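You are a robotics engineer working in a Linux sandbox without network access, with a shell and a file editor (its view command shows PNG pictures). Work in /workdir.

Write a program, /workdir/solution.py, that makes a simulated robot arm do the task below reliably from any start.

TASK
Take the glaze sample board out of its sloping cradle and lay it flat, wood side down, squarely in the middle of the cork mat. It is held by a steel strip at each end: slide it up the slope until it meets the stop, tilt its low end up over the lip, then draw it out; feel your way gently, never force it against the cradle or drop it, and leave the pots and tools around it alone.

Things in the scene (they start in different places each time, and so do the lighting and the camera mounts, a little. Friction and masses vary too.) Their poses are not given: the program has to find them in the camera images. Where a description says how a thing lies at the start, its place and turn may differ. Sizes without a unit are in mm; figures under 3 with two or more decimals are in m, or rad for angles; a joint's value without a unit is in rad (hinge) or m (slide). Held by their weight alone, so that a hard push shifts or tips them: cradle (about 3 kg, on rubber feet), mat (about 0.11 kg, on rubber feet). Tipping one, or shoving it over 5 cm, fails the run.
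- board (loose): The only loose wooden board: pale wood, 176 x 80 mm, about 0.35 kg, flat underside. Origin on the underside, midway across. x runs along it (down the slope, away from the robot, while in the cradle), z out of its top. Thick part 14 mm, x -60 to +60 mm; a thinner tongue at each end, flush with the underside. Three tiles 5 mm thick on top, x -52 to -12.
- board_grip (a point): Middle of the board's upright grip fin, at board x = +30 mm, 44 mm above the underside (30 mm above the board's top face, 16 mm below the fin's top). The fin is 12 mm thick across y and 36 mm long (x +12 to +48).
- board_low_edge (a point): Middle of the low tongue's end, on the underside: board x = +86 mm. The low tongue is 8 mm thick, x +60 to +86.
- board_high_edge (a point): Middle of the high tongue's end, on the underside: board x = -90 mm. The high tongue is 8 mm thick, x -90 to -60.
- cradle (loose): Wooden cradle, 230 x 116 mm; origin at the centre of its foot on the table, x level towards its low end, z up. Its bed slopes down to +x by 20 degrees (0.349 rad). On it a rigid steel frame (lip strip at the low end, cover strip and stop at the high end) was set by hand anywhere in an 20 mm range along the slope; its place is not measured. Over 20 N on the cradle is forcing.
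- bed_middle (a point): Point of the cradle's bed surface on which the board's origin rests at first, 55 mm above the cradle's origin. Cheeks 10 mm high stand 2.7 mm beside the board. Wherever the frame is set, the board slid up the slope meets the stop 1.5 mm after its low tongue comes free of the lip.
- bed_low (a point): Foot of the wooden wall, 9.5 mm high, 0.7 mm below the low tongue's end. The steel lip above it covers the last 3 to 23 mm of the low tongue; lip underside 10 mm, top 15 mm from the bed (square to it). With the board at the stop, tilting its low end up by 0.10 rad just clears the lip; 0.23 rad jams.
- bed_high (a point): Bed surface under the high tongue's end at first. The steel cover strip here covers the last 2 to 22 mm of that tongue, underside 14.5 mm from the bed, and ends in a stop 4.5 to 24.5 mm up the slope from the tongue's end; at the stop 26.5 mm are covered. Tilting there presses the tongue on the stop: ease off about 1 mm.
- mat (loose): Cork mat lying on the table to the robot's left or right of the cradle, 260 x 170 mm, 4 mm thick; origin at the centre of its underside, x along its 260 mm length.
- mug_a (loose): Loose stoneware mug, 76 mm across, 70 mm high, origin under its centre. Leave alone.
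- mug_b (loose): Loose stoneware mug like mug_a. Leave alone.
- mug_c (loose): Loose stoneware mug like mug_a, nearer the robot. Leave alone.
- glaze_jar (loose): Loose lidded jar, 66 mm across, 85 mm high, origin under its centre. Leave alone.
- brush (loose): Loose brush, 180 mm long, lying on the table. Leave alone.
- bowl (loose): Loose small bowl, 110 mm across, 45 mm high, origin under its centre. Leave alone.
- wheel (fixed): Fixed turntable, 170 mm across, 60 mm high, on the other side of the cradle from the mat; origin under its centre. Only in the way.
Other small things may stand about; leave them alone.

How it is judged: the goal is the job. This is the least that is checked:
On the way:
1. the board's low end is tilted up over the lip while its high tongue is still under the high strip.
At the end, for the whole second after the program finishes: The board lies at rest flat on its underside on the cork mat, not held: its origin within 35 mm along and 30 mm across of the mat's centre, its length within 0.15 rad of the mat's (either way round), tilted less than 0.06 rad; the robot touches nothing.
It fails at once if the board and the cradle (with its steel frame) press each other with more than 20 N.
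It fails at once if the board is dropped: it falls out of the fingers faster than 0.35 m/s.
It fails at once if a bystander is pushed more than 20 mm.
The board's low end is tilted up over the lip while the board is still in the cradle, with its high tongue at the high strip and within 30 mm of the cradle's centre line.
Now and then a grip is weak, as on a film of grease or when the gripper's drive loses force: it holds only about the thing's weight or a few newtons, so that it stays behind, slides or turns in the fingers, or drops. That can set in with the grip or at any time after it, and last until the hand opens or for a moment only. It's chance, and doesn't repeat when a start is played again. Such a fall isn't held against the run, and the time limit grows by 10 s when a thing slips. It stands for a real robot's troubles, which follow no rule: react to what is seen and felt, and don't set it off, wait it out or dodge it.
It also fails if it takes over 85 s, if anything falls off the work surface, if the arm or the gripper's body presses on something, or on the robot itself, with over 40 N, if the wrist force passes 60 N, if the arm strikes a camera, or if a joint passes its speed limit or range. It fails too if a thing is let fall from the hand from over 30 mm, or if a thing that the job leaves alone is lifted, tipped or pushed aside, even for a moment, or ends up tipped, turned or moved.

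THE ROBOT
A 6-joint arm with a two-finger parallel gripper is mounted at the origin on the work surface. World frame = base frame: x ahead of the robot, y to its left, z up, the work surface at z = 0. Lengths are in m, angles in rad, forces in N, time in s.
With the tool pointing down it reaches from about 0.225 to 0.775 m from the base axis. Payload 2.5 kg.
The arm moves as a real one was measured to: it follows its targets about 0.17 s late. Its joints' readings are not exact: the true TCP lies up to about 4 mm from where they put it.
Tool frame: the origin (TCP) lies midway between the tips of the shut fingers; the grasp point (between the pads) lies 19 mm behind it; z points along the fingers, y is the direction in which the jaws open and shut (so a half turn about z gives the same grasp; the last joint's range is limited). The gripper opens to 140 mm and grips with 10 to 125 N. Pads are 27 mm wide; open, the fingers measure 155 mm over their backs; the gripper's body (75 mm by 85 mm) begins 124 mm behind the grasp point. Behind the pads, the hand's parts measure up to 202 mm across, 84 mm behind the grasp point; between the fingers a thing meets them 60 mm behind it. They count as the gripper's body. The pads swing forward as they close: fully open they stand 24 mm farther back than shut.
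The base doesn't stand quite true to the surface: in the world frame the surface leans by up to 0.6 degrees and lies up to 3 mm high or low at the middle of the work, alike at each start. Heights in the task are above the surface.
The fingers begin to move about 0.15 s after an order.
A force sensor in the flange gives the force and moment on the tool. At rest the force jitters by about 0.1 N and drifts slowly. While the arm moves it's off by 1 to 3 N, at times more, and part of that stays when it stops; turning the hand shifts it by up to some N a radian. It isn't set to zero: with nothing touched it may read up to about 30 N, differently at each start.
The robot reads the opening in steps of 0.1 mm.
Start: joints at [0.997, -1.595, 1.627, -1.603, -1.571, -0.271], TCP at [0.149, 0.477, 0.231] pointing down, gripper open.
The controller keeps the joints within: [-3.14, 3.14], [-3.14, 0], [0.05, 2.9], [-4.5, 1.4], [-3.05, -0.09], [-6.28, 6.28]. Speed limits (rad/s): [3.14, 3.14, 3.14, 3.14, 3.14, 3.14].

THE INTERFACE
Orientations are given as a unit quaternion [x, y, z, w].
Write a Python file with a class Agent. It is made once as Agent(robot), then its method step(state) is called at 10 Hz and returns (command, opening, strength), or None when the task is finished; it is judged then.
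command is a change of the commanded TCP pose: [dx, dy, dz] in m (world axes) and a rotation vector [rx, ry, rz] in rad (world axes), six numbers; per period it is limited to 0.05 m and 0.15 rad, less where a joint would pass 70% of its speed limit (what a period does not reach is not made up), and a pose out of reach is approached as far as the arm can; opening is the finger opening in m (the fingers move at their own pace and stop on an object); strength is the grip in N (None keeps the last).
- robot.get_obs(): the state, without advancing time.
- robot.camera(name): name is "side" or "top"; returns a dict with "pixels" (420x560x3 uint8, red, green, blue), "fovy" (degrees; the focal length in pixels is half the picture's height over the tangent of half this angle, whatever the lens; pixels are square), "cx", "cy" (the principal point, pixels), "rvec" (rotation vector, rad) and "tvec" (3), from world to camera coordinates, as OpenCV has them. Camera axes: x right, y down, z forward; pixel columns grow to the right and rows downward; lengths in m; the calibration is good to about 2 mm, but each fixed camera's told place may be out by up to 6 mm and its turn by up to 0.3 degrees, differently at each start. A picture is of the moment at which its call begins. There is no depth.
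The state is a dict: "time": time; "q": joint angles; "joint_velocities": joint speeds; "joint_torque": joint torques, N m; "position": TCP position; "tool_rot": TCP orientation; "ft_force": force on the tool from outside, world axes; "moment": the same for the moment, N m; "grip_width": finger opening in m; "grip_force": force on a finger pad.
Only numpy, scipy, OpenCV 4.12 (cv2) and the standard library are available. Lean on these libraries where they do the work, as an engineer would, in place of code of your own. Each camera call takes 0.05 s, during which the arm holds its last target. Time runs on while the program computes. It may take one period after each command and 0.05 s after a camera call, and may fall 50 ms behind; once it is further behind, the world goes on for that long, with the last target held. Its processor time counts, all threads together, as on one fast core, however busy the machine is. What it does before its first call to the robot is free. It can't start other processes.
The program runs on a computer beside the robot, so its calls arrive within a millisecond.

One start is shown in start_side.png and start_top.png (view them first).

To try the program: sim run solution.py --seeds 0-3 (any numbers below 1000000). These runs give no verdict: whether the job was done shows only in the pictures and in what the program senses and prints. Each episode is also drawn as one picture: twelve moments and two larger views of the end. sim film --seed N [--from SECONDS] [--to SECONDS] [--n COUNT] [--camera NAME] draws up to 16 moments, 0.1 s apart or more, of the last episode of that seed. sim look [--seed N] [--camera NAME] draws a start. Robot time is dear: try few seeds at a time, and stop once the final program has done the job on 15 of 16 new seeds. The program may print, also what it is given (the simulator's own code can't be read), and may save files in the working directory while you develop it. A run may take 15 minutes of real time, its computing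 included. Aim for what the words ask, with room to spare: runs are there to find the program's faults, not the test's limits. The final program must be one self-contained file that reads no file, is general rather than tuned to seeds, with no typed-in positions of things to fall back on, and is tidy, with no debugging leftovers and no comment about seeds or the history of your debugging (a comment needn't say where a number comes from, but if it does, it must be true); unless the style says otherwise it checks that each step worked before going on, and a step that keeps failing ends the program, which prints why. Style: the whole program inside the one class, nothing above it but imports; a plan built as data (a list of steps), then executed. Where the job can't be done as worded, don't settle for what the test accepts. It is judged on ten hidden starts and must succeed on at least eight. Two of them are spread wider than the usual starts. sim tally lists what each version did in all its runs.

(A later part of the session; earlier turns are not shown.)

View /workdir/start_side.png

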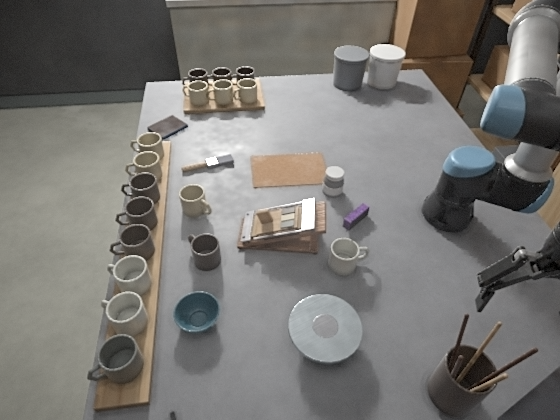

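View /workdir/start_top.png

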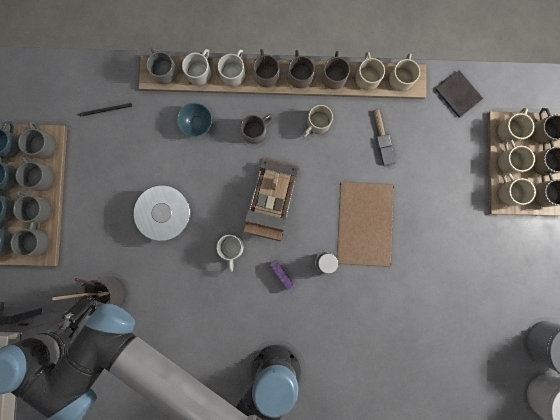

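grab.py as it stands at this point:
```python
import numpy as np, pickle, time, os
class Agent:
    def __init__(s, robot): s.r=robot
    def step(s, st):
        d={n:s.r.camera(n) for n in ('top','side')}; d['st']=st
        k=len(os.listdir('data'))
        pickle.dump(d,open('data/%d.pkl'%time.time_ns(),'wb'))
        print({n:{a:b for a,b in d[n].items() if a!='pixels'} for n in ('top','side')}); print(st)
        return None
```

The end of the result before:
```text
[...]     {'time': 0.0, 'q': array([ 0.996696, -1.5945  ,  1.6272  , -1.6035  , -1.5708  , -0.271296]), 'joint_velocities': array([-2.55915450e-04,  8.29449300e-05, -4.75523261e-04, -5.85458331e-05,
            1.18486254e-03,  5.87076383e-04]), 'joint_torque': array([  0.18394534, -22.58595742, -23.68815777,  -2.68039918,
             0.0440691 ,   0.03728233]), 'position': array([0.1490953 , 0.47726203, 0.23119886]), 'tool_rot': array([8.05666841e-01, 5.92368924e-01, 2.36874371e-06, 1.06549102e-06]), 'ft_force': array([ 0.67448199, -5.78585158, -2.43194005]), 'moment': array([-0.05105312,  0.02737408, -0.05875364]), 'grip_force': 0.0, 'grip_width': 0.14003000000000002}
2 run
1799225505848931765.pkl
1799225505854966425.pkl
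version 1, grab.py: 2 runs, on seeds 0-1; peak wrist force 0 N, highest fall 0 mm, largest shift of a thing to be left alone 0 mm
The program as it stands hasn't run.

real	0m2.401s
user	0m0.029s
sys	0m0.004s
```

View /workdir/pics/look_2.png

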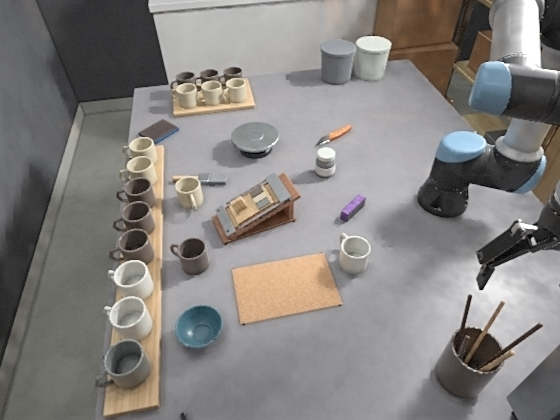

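```bash
cd /workdir; rm data/*; sed -i '/print(/d' grab.py; for s in $(seq 0 23); do sim run grab.py --seeds $s >/dev/null; mv data/1?????????*.pkl data/s$s.pkl; done; ls data
cat > rect.py <<'E'
import numpy as np,cv2,pickle
def K(c):
    f=210/np.tan(np.radians(c['fovy'])/2); return np.array([[f,0,c['cx']],[0,f,c['cy']],[0,0,1]])
def proj(c,P):
    R=cv2.Rodrigues(c['rvec'])[0]; q=(P@R.T+c['tvec'])@K(c).T; return q[...,:2]/q[...,2:]
def load(s): return pickle.load(open(f'data/s{s}.pkl','rb'))
if __name__=='__main__':
  for n,sl in (('top',np.s_[100:330,120:440]),('side',np.s_[110:340,130:450])):
    ims=[load(s)[n]['pixels'][sl][...,::-1] for s in range(24)]
    cv2.imwrite(n+'_all.png',np.vstack([np.hstack(ims[i*4:i*4+4]) for i in range(6)]))
  for s in range(4):
    for n in ('top','side'):
      c=load(s)[n];R=cv2.Rodrigues(c['rvec'])[0];print(n,-R.T@c['tvec'],R[2])
E
python3 rect.py
```

View /workdir/top_all.png

View /workdir/side_all.png

```text
s0.pkl
s1.pkl
s10.pkl
s11.pkl
s12.pkl
s13.pkl
s14.pkl
s15.pkl
s16.pkl
s17.pkl
s18.pkl
s19.pkl
s2.pkl
s20.pkl
s21.pkl
s22.pkl
s23.pkl
s3.pkl
s4.pkl
s5.pkl
s6.pkl
s7.pkl
s8.pkl
s9.pkl
top [0.3608679  0.00953538 1.44208696] [ 0.11806378 -0.00915126 -0.99296385]
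side [0.65715586 0.80161737 0.87863046] [-0.1170405  -0.70438173 -0.70010563]
top [0.34324875 0.02025587 1.46297654] [ 0.12563798 -0.00553178 -0.99206073]
side [0.65664507 0.81604761 0.89294484] [-0.11879924 -0.69929535 -0.70489201]
top [0.35464967 0.03724843 1.46822778] [ 0.12261033 -0.02745938 -0.99207494]
side [0.6528013  0.82013214 0.9146528 ] [-0.09591606 -0.6994046  -0.70826077]
top [0.36767397 0.02045726 1.46932684] [ 9.68040627e-02  8.87454945e-04 -9.95303062e-01]
side [0.6366993  0.82547564 0.87904742] [-0.111648   -0.7246728  -0.67998827]
```

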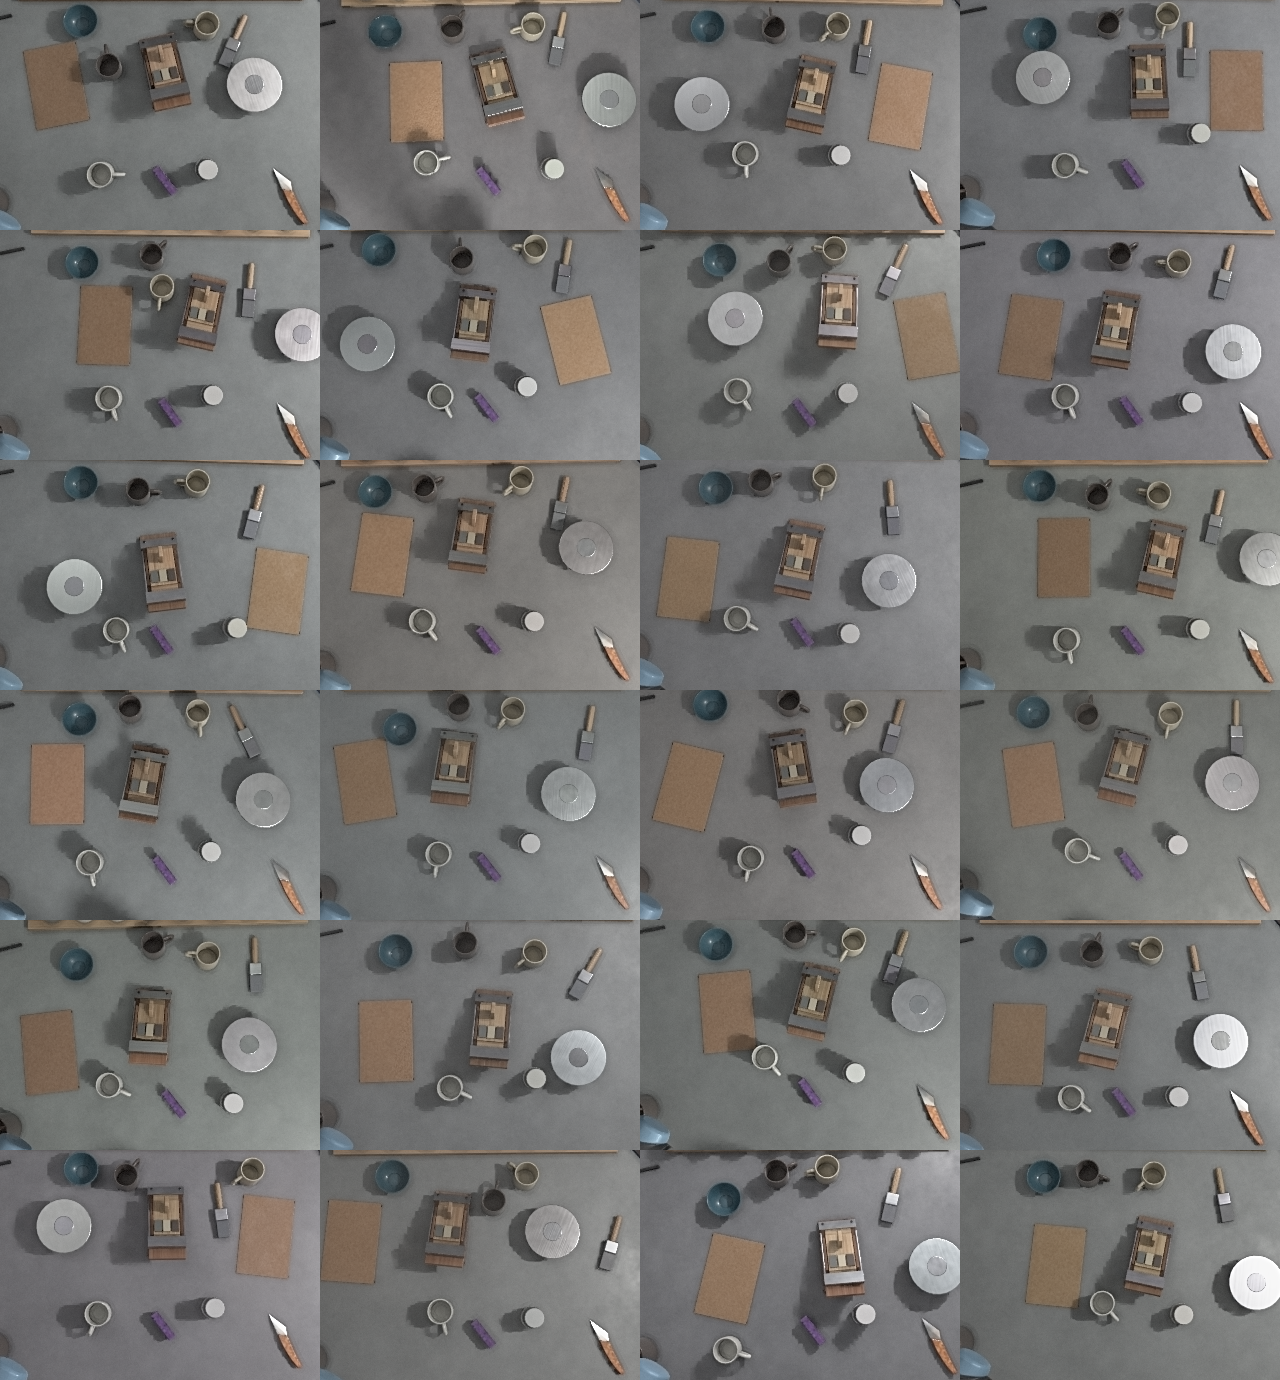

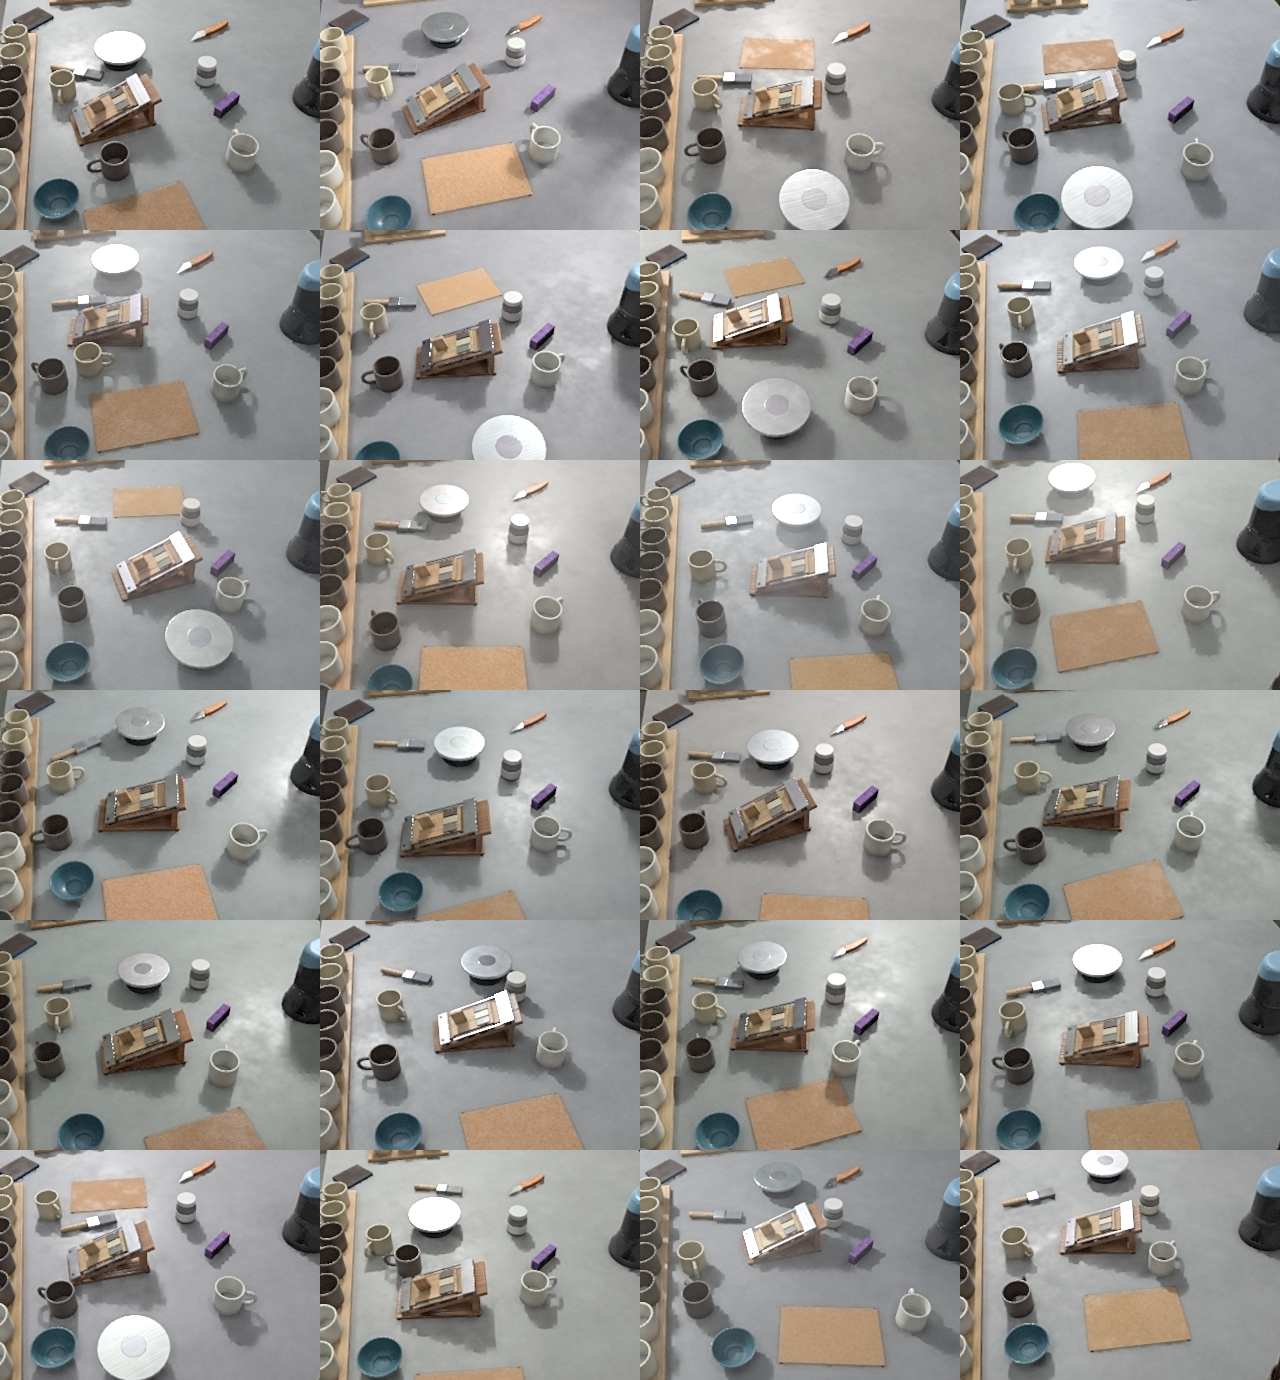

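```bash
cd /workdir; cat > avg.py <<'E'
from rect import *
from scipy.spatial.transform import Rotation as Ro
from scipy.optimize import minimize
SL=0.349
def pose(p):
    return Ro.from_euler('ZY',[p[2],SL]).as_matrix(), np.array([p[0],p[1],0.055])
def samp(c,P):
    uv=proj(c,P).astype(np.float32)
    return cv2.remap(c['pixels'].astype(np.float32),uv[...,0],uv[...,1],cv2.INTER_CUBIC)
def grid(x0,x1,y0,y1,z,h):
    X,Y=np.meshgrid(np.arange(x0,x1,h),np.arange(y0,y1,h));return np.dstack([X,Y,0*X+z])/1000
def feat(I):
    L=np.log(I.clip(0,255)+10);return np.dstack([L.mean(2),3*(L[...,0]-L[...,2])])
def view(c,p,G):
    R,t=pose(p);return samp(c,G@R.T+t)
G=grid(-66,66,-56,57,14,2)
ref=feat(view(load(2)['top'],[0.6,-0.04,-0.2],G))
if __name__=='__main__':
  c=load(2)['top']
  # pixel of board middle, picked by eye
  def back(c,uv,z):
    R=cv2.Rodrigues(c['rvec'])[0];o=-R.T@c['tvec'];d=R.T@np.linalg.solve(K(c),[*uv,1]);return o+d*(z-o[2])/d[2]
  m=back(c,(120+812-640,100+90),0.069);print(m)
  p0=[m[0],m[1],-0.19]
  ref=feat(view(c,p0,G))
  def ncc(a,b):
    a=a-a.mean((0,1));b=b-b.mean((0,1));return (a*b).sum()/np.sqrt((a*a).sum()*(b*b).sum())
  P={}
  for s in range(24):
    c=load(s)['top'];best=(-1,)
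    for yaw in np.arange(-.4,.41,.08):
      Gb=grid(-200,200,-200,200,0,2)
      W=Gb@Ro.from_euler('z',yaw).as_matrix().T*[1,1,1]
      W=(Gb*[np.cos(SL),1,1])@Ro.from_euler('z',yaw).as_matrix().T+[0.6,0,0.068]
      r=cv2.matchTemplate(feat(samp(c,W)),ref,cv2.TM_CCOEFF_NORMED);_,v,_,l=cv2.minMaxLoc(r)
      if v>best[0]:w=W[l[1]+28,l[0]+33];best=(v,[w[0]-.005,w[1],yaw])
    P[s]=best[1]
  for it in range(3):
    for s in range(24):
      c=load(s)['top']
      r=minimize(lambda p:-ncc(feat(view(c,p*[.01,.01,.1],G)),ref),np.array(P[s])/[.01,.01,.1],method='Powell',options=dict(xtol=1e-2,ftol=1e-4));P[s]=r.x*[.01,.01,.1]
      if it==2:print(s,P[s].round(4),-r.fun)
    ref=np.mean([feat(view(load(s)['top'],P[s],G)) for s in range(24)],0)
  pickle.dump(P,open('P.pkl','wb'))
  Gh=grid(-150,150,-80,80,14,.25)
  cv2.imwrite('z.png',np.vstack([np.mean([view(load(s)[n],P[s],Gh) for s in range(24)],0)[::-1,:,::-1]*g for n,g in(('top',1.5),('side',1.1))]))
E
python3 avg.py
```

View /workdir/z.png

```text
[ 0.57068333 -0.03019964  0.069     ]
0 [ 0.6367 -0.0078  0.2156] 0.90395534
1 [ 0.5857 -0.0297  0.2374] 0.8562578
2 [ 0.5706 -0.0301 -0.1905] 0.92814636
3 [ 0.5896 -0.0573  0.0514] 0.9293004
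4 [ 0.6069 -0.1097 -0.2011] 0.90993893
5 [ 0.5586  0.0257 -0.1205] 0.9303415
6 [ 0.6126 -0.1173 -0.0441] 0.84850436
7 [ 0.5453  0.0393 -0.1211] 0.9236191
8 [ 0.5076 -0.0087  0.1537] 0.9376687
9 [ 0.6337  0.0335 -0.1467] 0.92471176
10 [ 0.5257  0.0028 -0.1639] 0.9256557
11 [ 0.5456 -0.1081 -0.2233] 0.9318851
12 [ 0.5646  0.057  -0.1486] 0.89750636
13 [ 0.6157  0.0969 -0.1054] 0.9189796
14 [0.5906 0.0358 0.1947] 0.9210732
15 [ 0.6049  0.0163 -0.2113] 0.9124712
16 [ 0.5383  0.0504 -0.0688] 0.83465356
17 [ 5.052e-01  2.000e-04 -5.330e-02] 0.9202362
18 [ 0.5835 -0.0135 -0.1959] 0.9235998
19 [ 0.5287  0.0504 -0.2022] 0.92382616
20 [ 0.6197 -0.0263  0.0253] 0.92001534
21 [ 0.629   0.0972 -0.1096] 0.9199431
22 [ 0.5182 -0.0991  0.08  ] 0.8488664
23 [ 0.512  -0.0844 -0.1888] 0.91097057
[ WARN:0@8.918] global loadsave.cpp:1063 imwrite_ Unsupported depth image for selected encoder is fallbacked to CV_8U.
```

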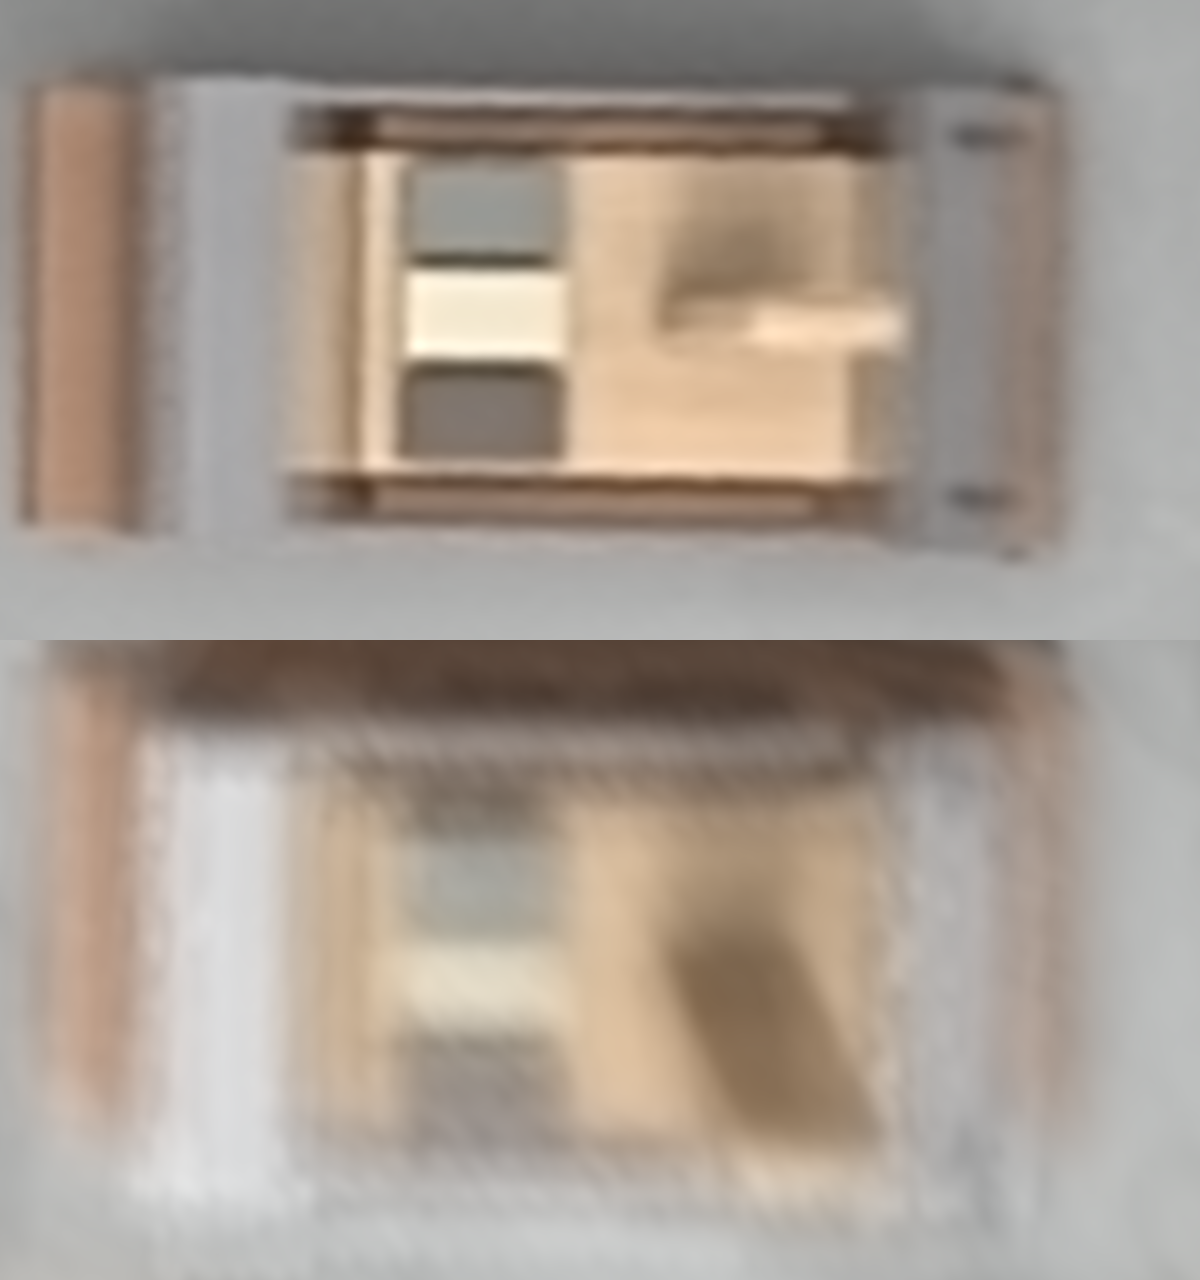

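```bash
cd /workdir; cat > z2.py <<'E'
from avg import *
P=pickle.load(open('P.pkl','rb'))
Gh=grid(-150,150,-80,80,14,.5)
cv2.imwrite('z.png',np.vstack([np.hstack([view(load(s)[n],P[s],Gh)[::-1,:,::-1]*g for n,g in(('top',1.4),('side',1.1))]) for s in (2,3,8,22,16)]).clip(0,255).astype('u1'))
for n in ('top','side'):
  for nm,g in dict(wood=(0,10,-35,-12,14),cel=(-48,-16,19,33,19),cream=(-48,-16,-7,7,19),dark=(-48,-16,-33,-19,19),bed=(-132,-124,-50,50,0),cover=(-100,-90,-50,50,17)).items():
    v=np.array([view(load(s)[n],P[s],grid(*g,1)).mean((0,1)) for s in range(24)]);print(n,nm,np.median(v,0).round(),v.min(0).round(),v.max(0).round())
E
python3 z2.py
```

View /workdir/z.png

```text
top wood [157. 135. 112.] [126. 108.  88.] [201. 175. 148.]
top cel [102. 100.  96.] [93. 93. 88.] [127. 126. 122.]
top cream [165. 156. 139.] [144. 138. 124.] [209. 198. 180.]
top dark [84. 76. 70.] [76. 69. 64.] [111. 101.  95.]
top bed [117.  93.  79.] [96. 75. 62.] [143. 118. 101.]
top cover [105. 105. 107.] [89. 87. 88.] [183. 183. 187.]
side wood [201. 176. 151.] [157. 132. 102.] [249. 223. 199.]
side cel [152. 147. 139.] [122. 117. 107.] [229. 225. 218.]
side cream [202. 195. 173.] [166. 153. 134.] [247. 237. 219.]
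side dark [140. 129. 119.] [93. 83. 73.] [201. 197. 190.]
side bed [174. 147. 132.] [145. 113.  89.] [236. 230. 223.]
side cover [212. 208. 211.] [115. 112. 118.] [255. 255. 255.]
```

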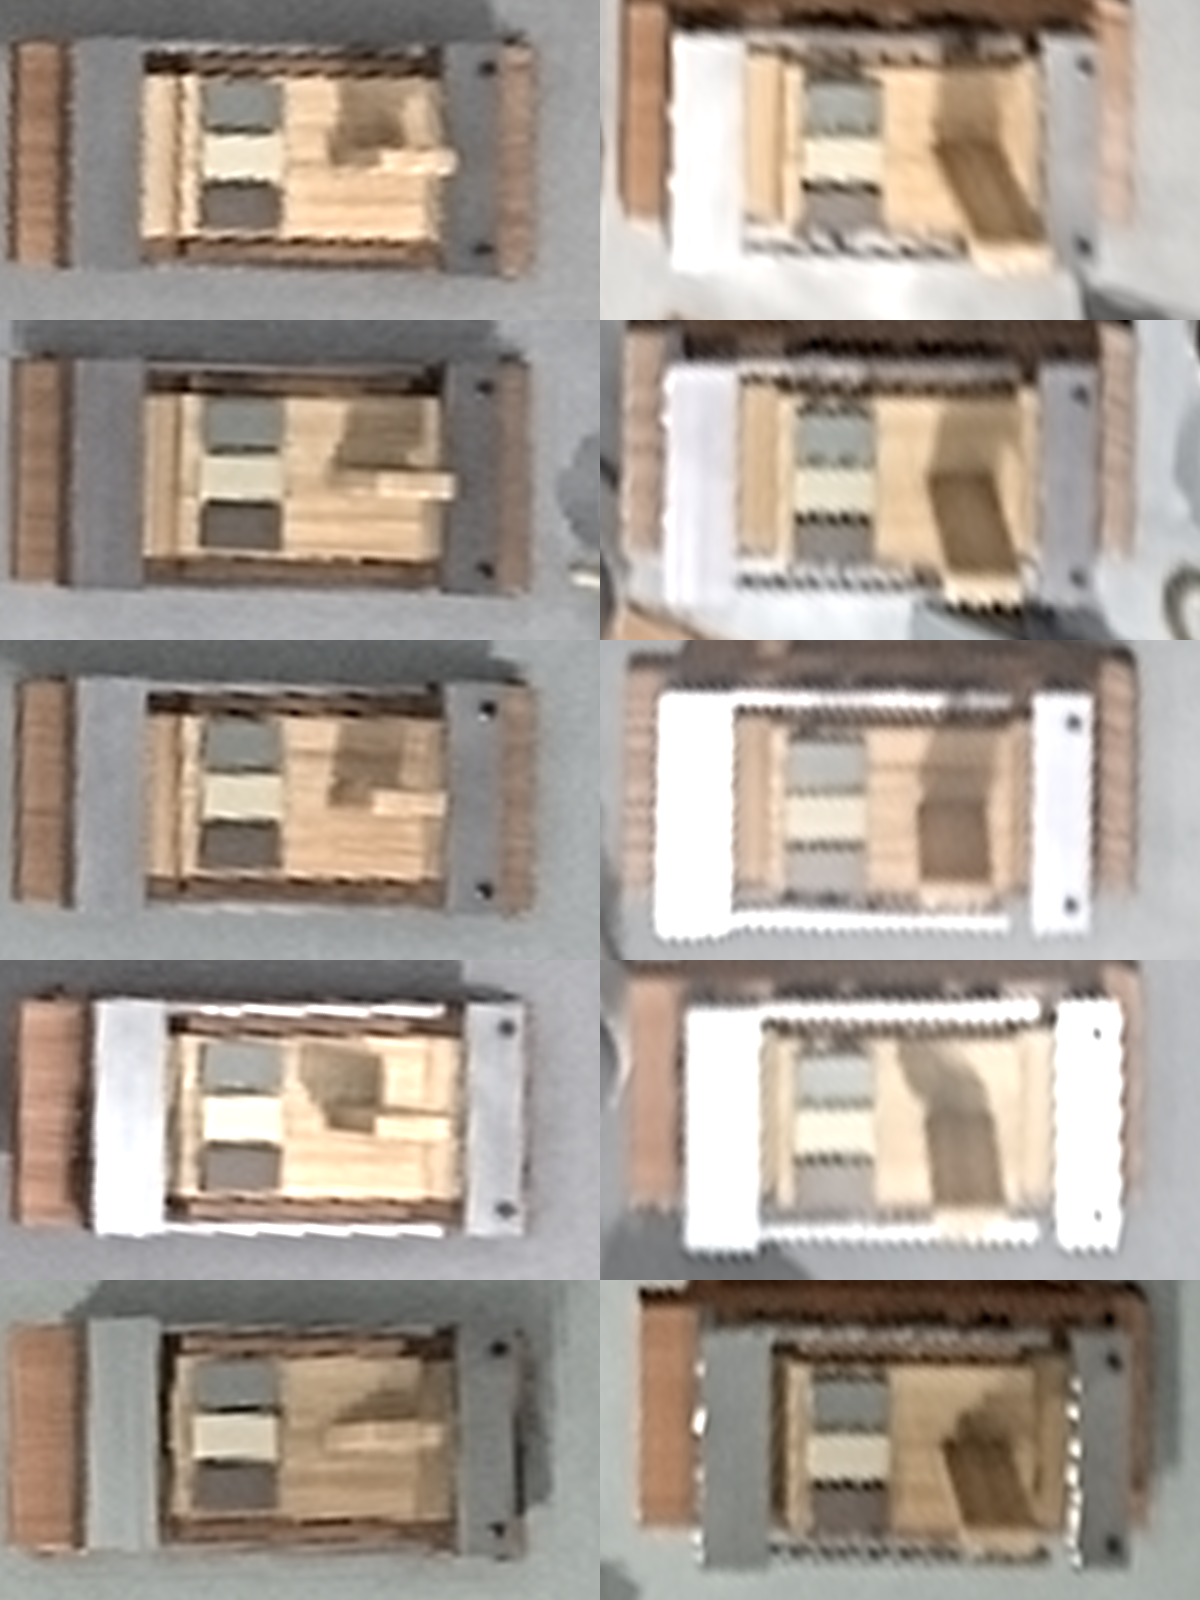

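```bash
cd /workdir; cat > vis.py <<'E'
import numpy as np, cv2
from scipy.spatial.transform import Rotation as Rot
class V:
    SLOPE=0.349; BED_HEIGHT=0.055
    WOOD, CELADON, CREAM, TENMOKU = (157,135,112),(102,100,96),(165,156,139),(84,76,70)
    BOARD=[(-90,86,-40,40,0,8,WOOD),(-60,60,-40,40,0,14,WOOD),(12,48,-6,6,14,60,WOOD),
           (-52,-12,14.5,37.5,14,19,CELADON),(-52,-12,-11.5,11.5,14,19,CREAM),(-52,-12,-37.5,-14.5,14,19,TENMOKU)]
    BW=(110,85,70); ST=(105,105,107)
    CRADLE=[(-135,112,-58,58,-12,0,BW),(-57,55,42.7,51,0,10,BW),(-57,55,-51,-42.7,0,10,BW),(86.7,112,-58,58,0,9.5,BW)]
    FRAME=[(-98,-63.5,-58,58,14.5,17.5,ST),(87.5,116,-58,58,10,15,ST),(-64,88,53,58,0,12,ST),(-64,88,-58,-53,0,12,ST)]
    def pose(s,p=(0,0,0),yaw=0.,pitch=0.):
        T=np.eye(4);T[:3,:3]=Rot.from_euler('ZY',[yaw,pitch]).as_matrix();T[:3,3]=p;return T
    def cam(s,c):
        f=c['pixels'].shape[0]/2/np.tan(np.radians(c['fovy'])/2)
        K=np.array([[f,0,c['cx']],[0,f,c['cy']],[0,0,1]]);R=cv2.Rodrigues(np.asarray(c['rvec'],float))[0]
        return dict(image=c['pixels'].astype(np.float32),P=K@np.c_[R,c['tvec']],eye=-R.T@c['tvec'])
    def project(s,view,pts):
        q=pts@view['P'][:,:3].T+view['P'][:,3];return q[...,:2]/q[...,2:]
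    def faces(s,boxes):
        quads,normals,cols=[],[],[]
        for b in boxes:
            lim=np.reshape(b[:6],(3,2))/1000
            for ax,side in ((0,0),(0,1),(1,0),(1,1),(2,1)):
                q=np.empty((4,3));q[:,ax]=lim[ax,side]
                q[:,(ax+1)%3]=lim[(ax+1)%3,[0,1,1,0]];q[:,(ax+2)%3]=lim[(ax+2)%3,[0,0,1,1]]
                quads.append(q);normals.append(np.eye(3)[ax]*(2*side-1));cols.append(b[6])
        return np.array(quads),np.array(normals),np.array(cols,np.float32)
    def draw(s,view,parts,corner,size,k=4):
        quads=np.concatenate([f[0]@T[:3,:3].T+T[:3,3] for f,T in parts])
        normals=np.concatenate([f[1]@T[:3,:3].T for f,T in parts])
        height=np.concatenate([f[0][:,:,2].mean(1) for f,T in parts])
        seen=((view['eye']-quads[:,0])*normals).sum(1)>0
        px=np.round(((s.project(view,quads)-corner+.5)*k-.5)*16).astype(np.int32)
        lab=np.zeros((size[1]*k,size[0]*k),np.uint8)
        for i in np.argsort(height,kind='stable'):
            if seen[i]: cv2.fillConvexPoly(lab,px[i],int(i)+1,cv2.LINE_8,4)
        return lab
    MIX=np.array([[1/3,1/3,1/3],[2,0,-2],[-1,2,-1]],np.float32)
    def fit(s,views,scene,p,steps,iters=6,dbg=None):
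        p=np.array(p,float);steps=np.array(steps);wins=[]
        for v in views:
            px=s.project(v,np.concatenate([f[0].reshape(-1,3)@T[:3,:3].T+T[:3,3] for f,T in scene(p)]))
            lo=np.clip(px.min(0)-7,0,None).astype(int);hi=np.minimum(px.max(0)+8,v['image'].shape[1::-1]).astype(int)
            img=cv2.GaussianBlur(v['image'][lo[1]:hi[1],lo[0]:hi[0]]@s.MIX.T,(0,0),.7)
            wins.append((v,lo,tuple(hi-lo),img))
        for it in range(iters):
            A,b=[],[]
            for v,lo,size,img in wins:
                lab=s.draw(v,scene(p),lo,size)
                mid=lab[2::4,2::4];near=cv2.dilate(mid,np.ones((5,5),np.uint8))>0
                table=np.zeros((256,1,3),np.float32)+img[near].mean(0)
                for i in np.unique(mid): table[i]=np.median(img[near&(mid==i)],0)
                def paint(l):
                    im=cv2.LUT(cv2.merge([l]*3),table)
                    return cv2.GaussianBlur(cv2.resize(im,size,interpolation=cv2.INTER_AREA),(0,0),.7)[near]
                r=img[near]-paint(lab)
                J=np.stack([(paint(s.draw(v,scene(p+d),lo,size))-paint(s.draw(v,scene(p-d),lo,size)))/2 for d in np.diag(steps)],-1)
                w=1/np.sqrt(1+(r*r).sum(1)/25**2)[:,None]
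                A.append((J*w[...,None]).reshape(-1,len(p)));b.append((r*w).ravel())
                if dbg is not None and it==iters-1:
                    o=img.copy();o[near]=paint(lab);dbg.append(np.hstack([img,o])@np.linalg.inv(s.MIX).T)
            A=np.concatenate(A);b=np.concatenate(b)
            d=np.linalg.lstsq(A,b,rcond=None)[0]
            p+=np.clip(1.3*d,-2,2)*steps
            s.cost=(b*b).mean()
            if abs(d).max()<.04 and dbg is None:break
        return p
if __name__=='__main__':
    import pickle,time
    from rect import load
    cv2.setNumThreads(1)
    P=pickle.load(open('P.pkl','rb'));s=V()
    B,C,F=[s.faces(x) for x in (s.BOARD,s.CRADLE,s.FRAME)]
    def scene(p):
        T=s.pose((p[0],p[1],.055),p[2],s.SLOPE);return [(C,T),(B,T),(F,T@s.pose((-p[3],0,0)))]
    ims=[];Q={}
    for k in range(24):
        d=load(k);t=time.time();g=[]
        a=s.fit([s.cam(d['top'])],scene,[*P[k],.0145],[.0015,.0015,.015,.002],10,g);ca=s.cost
        b=s.fit([s.cam(d['side'])],scene,a,[.0015,.0015,.015,.002],10,g)
        Q[k]=a,b
        print(k,(a*1000).round(1),((b-a)*1000).round(1),round(ca),round(s.cost),round(time.time()-t,2))
        if k in(2,3,8,16,22):ims.append(np.hstack([cv2.resize(x,(int(300*x.shape[1]/x.shape[0]),300),interpolation=cv2.INTER_CUBIC) for x in g]))
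    pickle.dump(Q,open('Q.pkl','wb'))
    W=max(i.shape[1] for i in ims)
    cv2.imwrite('z.png',np.vstack([np.pad(i,((0,0),(0,W-i.shape[1]),(0,0))) for i in ims]).clip(0,255).astype('u1')[...,::-1])
E
OMP_NUM_THREADS=1 python3 vis.py
```

View /workdir/z.png

```text
0 [636.5  -5.9 201.8   9.2] [-5.7 -2.8 13.6  1.4] 51 82 0.19
1 [587.2 -27.9 218.9  15.5] [  3.3 -10.7   1.9  -1.7] 44 77 0.17
2 [ 571.2  -29.2 -210.9   18.3] [ 2.   5.  10.5 -0.1] 54 84 0.16
3 [590.1 -54.9  33.9  18.1] [-1.5 -3.8 20.4 -0. ] 48 82 0.15
4 [ 608.9 -108.  -216.9   23.1] [ 5.9  0.2 27.1 -0.1] 54 72 0.13
5 [ 560.9   27.  -131.5   18.4] [ 1.1 -1.3  5.7  0.4] 49 79 0.15
6 [ 613.1 -117.7  -63.2    8.1] [ 0.6  2.7 -2.   0.7] 71 87 0.13
7 [ 546.7   40.2 -135.7   20.6] [ 1.3 -0.8  4.6 -1. ] 49 71 0.16
8 [508.3  -7.7 134.1  16.5] [-4.  -9.8 12.2  0.8] 51 73 0.16
9 [ 635.2   34.9 -153.7   20.8] [-4.1  7.7 12.6  1. ] 40 72 0.15
10 [ 526.7    4.4 -184.2   19.7] [-0.1  2.4  6.4  0.9] 48 61 0.15
11 [ 546.5 -106.4 -242.9   15. ] [12.6 -4.3 41.5 -0. ] 54 78 0.14
12 [ 567.2   58.1 -156.9   23.4] [ 0.7 -3.9  7.1  0.7] 38 74 0.14
13 [ 616.    97.8 -111.9    6.1] [-8.1 -4.9 -9.5  1.5] 35 73 0.15
14 [592.   38.  182.8  18.7] [ 4.4 -5.9  4.2 -0.7] 42 78 0.17
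15 [ 605.6   17.8 -219.7    9. ] [ -2.4  -0.8 -10.1   1.5] 39 67 0.14
16 [536.4  52.5 -62.2   8. ] [ 7.8 -1.7 -9.2  1.1] 46 75 0.15
17 [506.    1.  -72.2  17. ] [ 6.1 -2.5 12.9 -0.7] 45 93 0.15
18 [ 584.6  -11.6 -204.3   17.5] [-0.4  2.9  4.2  1.7] 46 75 0.14
19 [ 529.6   51.  -215.3   13.7] [ 3.  -5.8 17.9 -0.2] 43 79 0.15
20 [618.8 -24.2   6.2   3. ] [ 7.4 -1.1 13.8  3.5] 50 81 0.14
21 [ 629.6   98.7 -114.1   11.8] [-10.3  -4.5   7.1  -0.3] 37 83 0.15
22 [518.2 -99.2  67.6   5.6] [-1.  -3.6  5.6  1.4] 71 74 0.14
23 [ 513.1  -83.3 -201.3   18.2] [-1.3 -2.4 15.2 -0.5] 54 80 0.14
```

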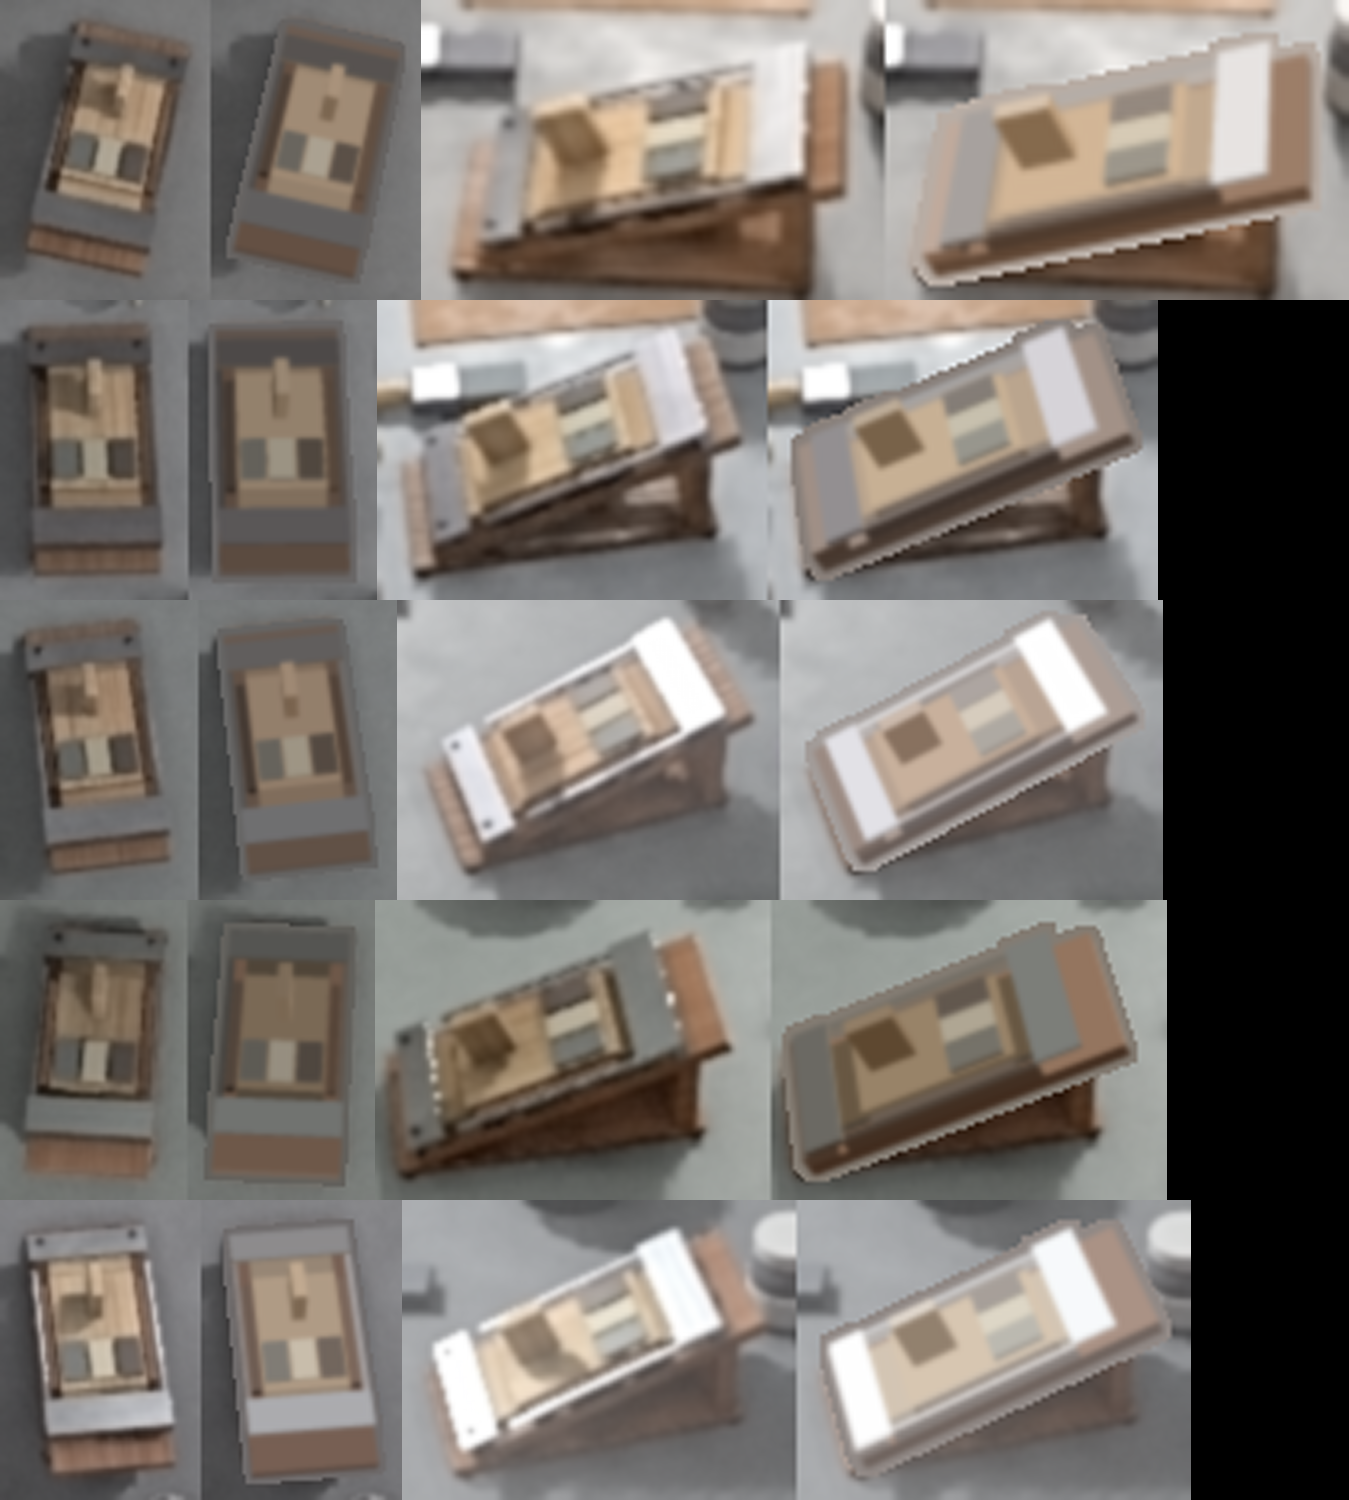

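```bash
cd /workdir; cat > dims.py <<'E'
from vis import *
import pickle
from rect import load
cv2.setNumThreads(1)
s=V();Q=pickle.load(open('Q.pkl','rb'))
D=dict(b0=-135,b1=112,bw=58,bt=-12,c0=-57,c1=55,cw=51,w1=112,f0=-98,fw=58,fz=17.5,l1=116,lw=58,r0=53,r1=58,rz=12,ty=26,tw=11.5)
def mk(D):
    g=type('o',(),D);W=s.WOOD
    B=s.BOARD[:3]+[(-52,-12,c-g.tw,c+g.tw,14,19,W) for c in(g.ty,0,-g.ty)]
    C=[(g.b0,g.b1,-g.bw,g.bw,g.bt,0,W),(g.c0,g.c1,42.7,g.cw,0,10,W),(g.c0,g.c1,-g.cw,-42.7,0,10,W),(86.7,g.w1,-g.bw,g.bw,0,9.5,W)]
    F=[(g.f0,-63.5,-g.fw,g.fw,14.5,g.fz,W),(87.5,g.l1,-g.lw,g.lw,10,15,W),(-64,88,g.r0,g.r1,0,g.rz,W),(-64,88,-g.r1,-g.r0,0,g.rz,W)]
    B,C,F=map(s.faces,(B,C,F))
    def scene(p):
        T=s.pose((p[0],p[1],.055),p[2],s.SLOPE);return [(C,T),(B,T),(F,T@s.pose((-p[3],0,0)))]
    return scene
views={(k,j):s.cam(load(k)[n]) for k in range(24) for j,n in enumerate(('top','side'))}
PP={k:Q[k[0]][k[1]] for k in views}
def cost(D):
    sc=mk(D);tot=0
    for k,v in views.items():
        c=s.project(v,np.array([PP[k][0],PP[k][1],.055]));lo=(c-55).astype(int)
        img=cv2.GaussianBlur(v['image'][lo[1]:lo[1]+110,lo[0]:lo[0]+110]@s.MIX.T,(0,0),.7)
        lab=s.draw(v,sc(PP[k]),lo,(110,110));mid=lab[2::4,2::4]
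        near=NEAR.setdefault(k,cv2.dilate(mid,np.ones((5,5),np.uint8))>0)
        table=np.zeros((256,1,3),np.float32)+img[near].mean(0)
        for i in np.unique(mid[near]): table[i]=np.median(img[near&(mid==i)],0)
        im=cv2.GaussianBlur(cv2.resize(cv2.LUT(cv2.merge([lab]*3),table),(110,110),interpolation=cv2.INTER_AREA),(0,0),.7)
        tot+=np.log1p((((img-im)[near])**2).sum(1)/625).mean()
    return tot
for it in range(4):
    NEAR={}
    sc=mk(D)
    for k,v in views.items():PP[k]=s.fit([v],sc,PP[k],[.0015,.0015,.015,.002],15)
    if it==3:break
    c=cost(D)
    for n in D:
        for st in (2,-2,1,-1,.5,-.5):
            while True:
                E=dict(D);E[n]+=st;e=cost(E)
                if e<c-1e-3:D,c=E,e
                else:break
    print(c,D)
d=np.array([PP[k,1]-PP[k,0] for k in range(24)])*1000;print(d.round(1),d.mean(0),d.std(0));print([round(PP[k,0][3]*1000,1) for k in range(24)])
pickle.dump(PP,open('PP.pkl','wb'))
E
OMP_NUM_THREADS=1 python3 dims.py
```

```text
17.38079 {'b0': -135, 'b1': 121, 'bw': 59, 'bt': -26.5, 'c0': -112.5, 'c1': 85, 'cw': 57, 'w1': 119, 'f0': -98, 'fw': 58.5, 'fz': 18.0, 'l1': 115, 'lw': 59, 'r0': 51.5, 'r1': 62, 'rz': 15, 'ty': 26.5, 'tw': 13.5}
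18.988182 {'b0': -133, 'b1': 123.5, 'bw': 62, 'bt': -36.0, 'c0': -115.5, 'c1': 86, 'cw': 61.5, 'w1': 120, 'f0': -98.5, 'fw': 59.5, 'fz': 18.5, 'l1': 115, 'lw': 60.5, 'r0': 52.0, 'r1': 61.5, 'rz': 16, 'ty': 26.0, 'tw': 13.5}
19.536924 {'b0': -134.5, 'b1': 123.5, 'bw': 62, 'bt': -48.0, 'c0': -115.5, 'c1': 102.5, 'cw': 62.0, 'w1': 121, 'f0': -98.5, 'fw': 60.0, 'fz': 18.5, 'l1': 115, 'lw': 61.0, 'r0': 52.5, 'r1': 66.5, 'rz': 20, 'ty': 26.0, 'tw': 13.0}
[[ -5.1  -2.   10.8   1.8]
 [  2.5 -13.2 -27.4  -3.1]
 [  1.6   2.5   5.5  -0.2]
 [ -0.1  -4.3  -3.1   1.6]
 [  6.3  -0.9  18.4   0.6]
 [  2.3  -2.4 -21.1   2.1]
 [  1.1   0.1 -10.9   0.9]
 [  2.3  -1.1  -5.    0.1]
 [ -2.9  -9.6   4.7   1.6]
 [ -4.2   6.1 -11.4   1.4]
 [ -0.4   2.6  -1.5   0.5]
 [ 12.1  -7.8   4.    0.4]
 [  1.3  -7.2 -18.5   2.5]
 [ -8.5  -7.7 -34.3   1.1]
 [  6.8  -9.3 -26.6   1.2]
 [ -3.1  -3.2 -35.3   1.5]
 [  7.9  -5.1 -35.8   1.3]
 [  6.2 -15.8  -0.7  -0.1]
 [ -0.3   1.6 -20.3   2.2]
 [  2.2 -11.3  -9.9   0.1]
 [  7.6  -3.1   8.8   3.2]
 [-10.6  -8.8   2.2   0.1]
 [ -0.2  -3.4   9.1   1.8]
 [ -1.4  -3.7   5.   -0.4]] [ 0.97194452 -4.46747417 -8.05139331  0.93032447] [ 5.18913293  5.22682016 15.67103173  1.23498386]
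[np.float64(7.8), np.float64(16.2), np.float64(17.3), np.float64(16.2), np.float64(20.4), np.float64(16.2), np.float64(7.6), np.float64(18.8), np.float64(15.1), np.float64(18.3), np.float64(18.2), np.float64(13.4), np.float64(21.1), np.float64(5.9), np.float64(16.7), np.float64(8.5), np.float64(8.5), np.float64(15.9), np.float64(15.8), np.float64(12.5), np.float64(2.5), np.float64(10.2), np.float64(4.6), np.float64(17.3)]
```

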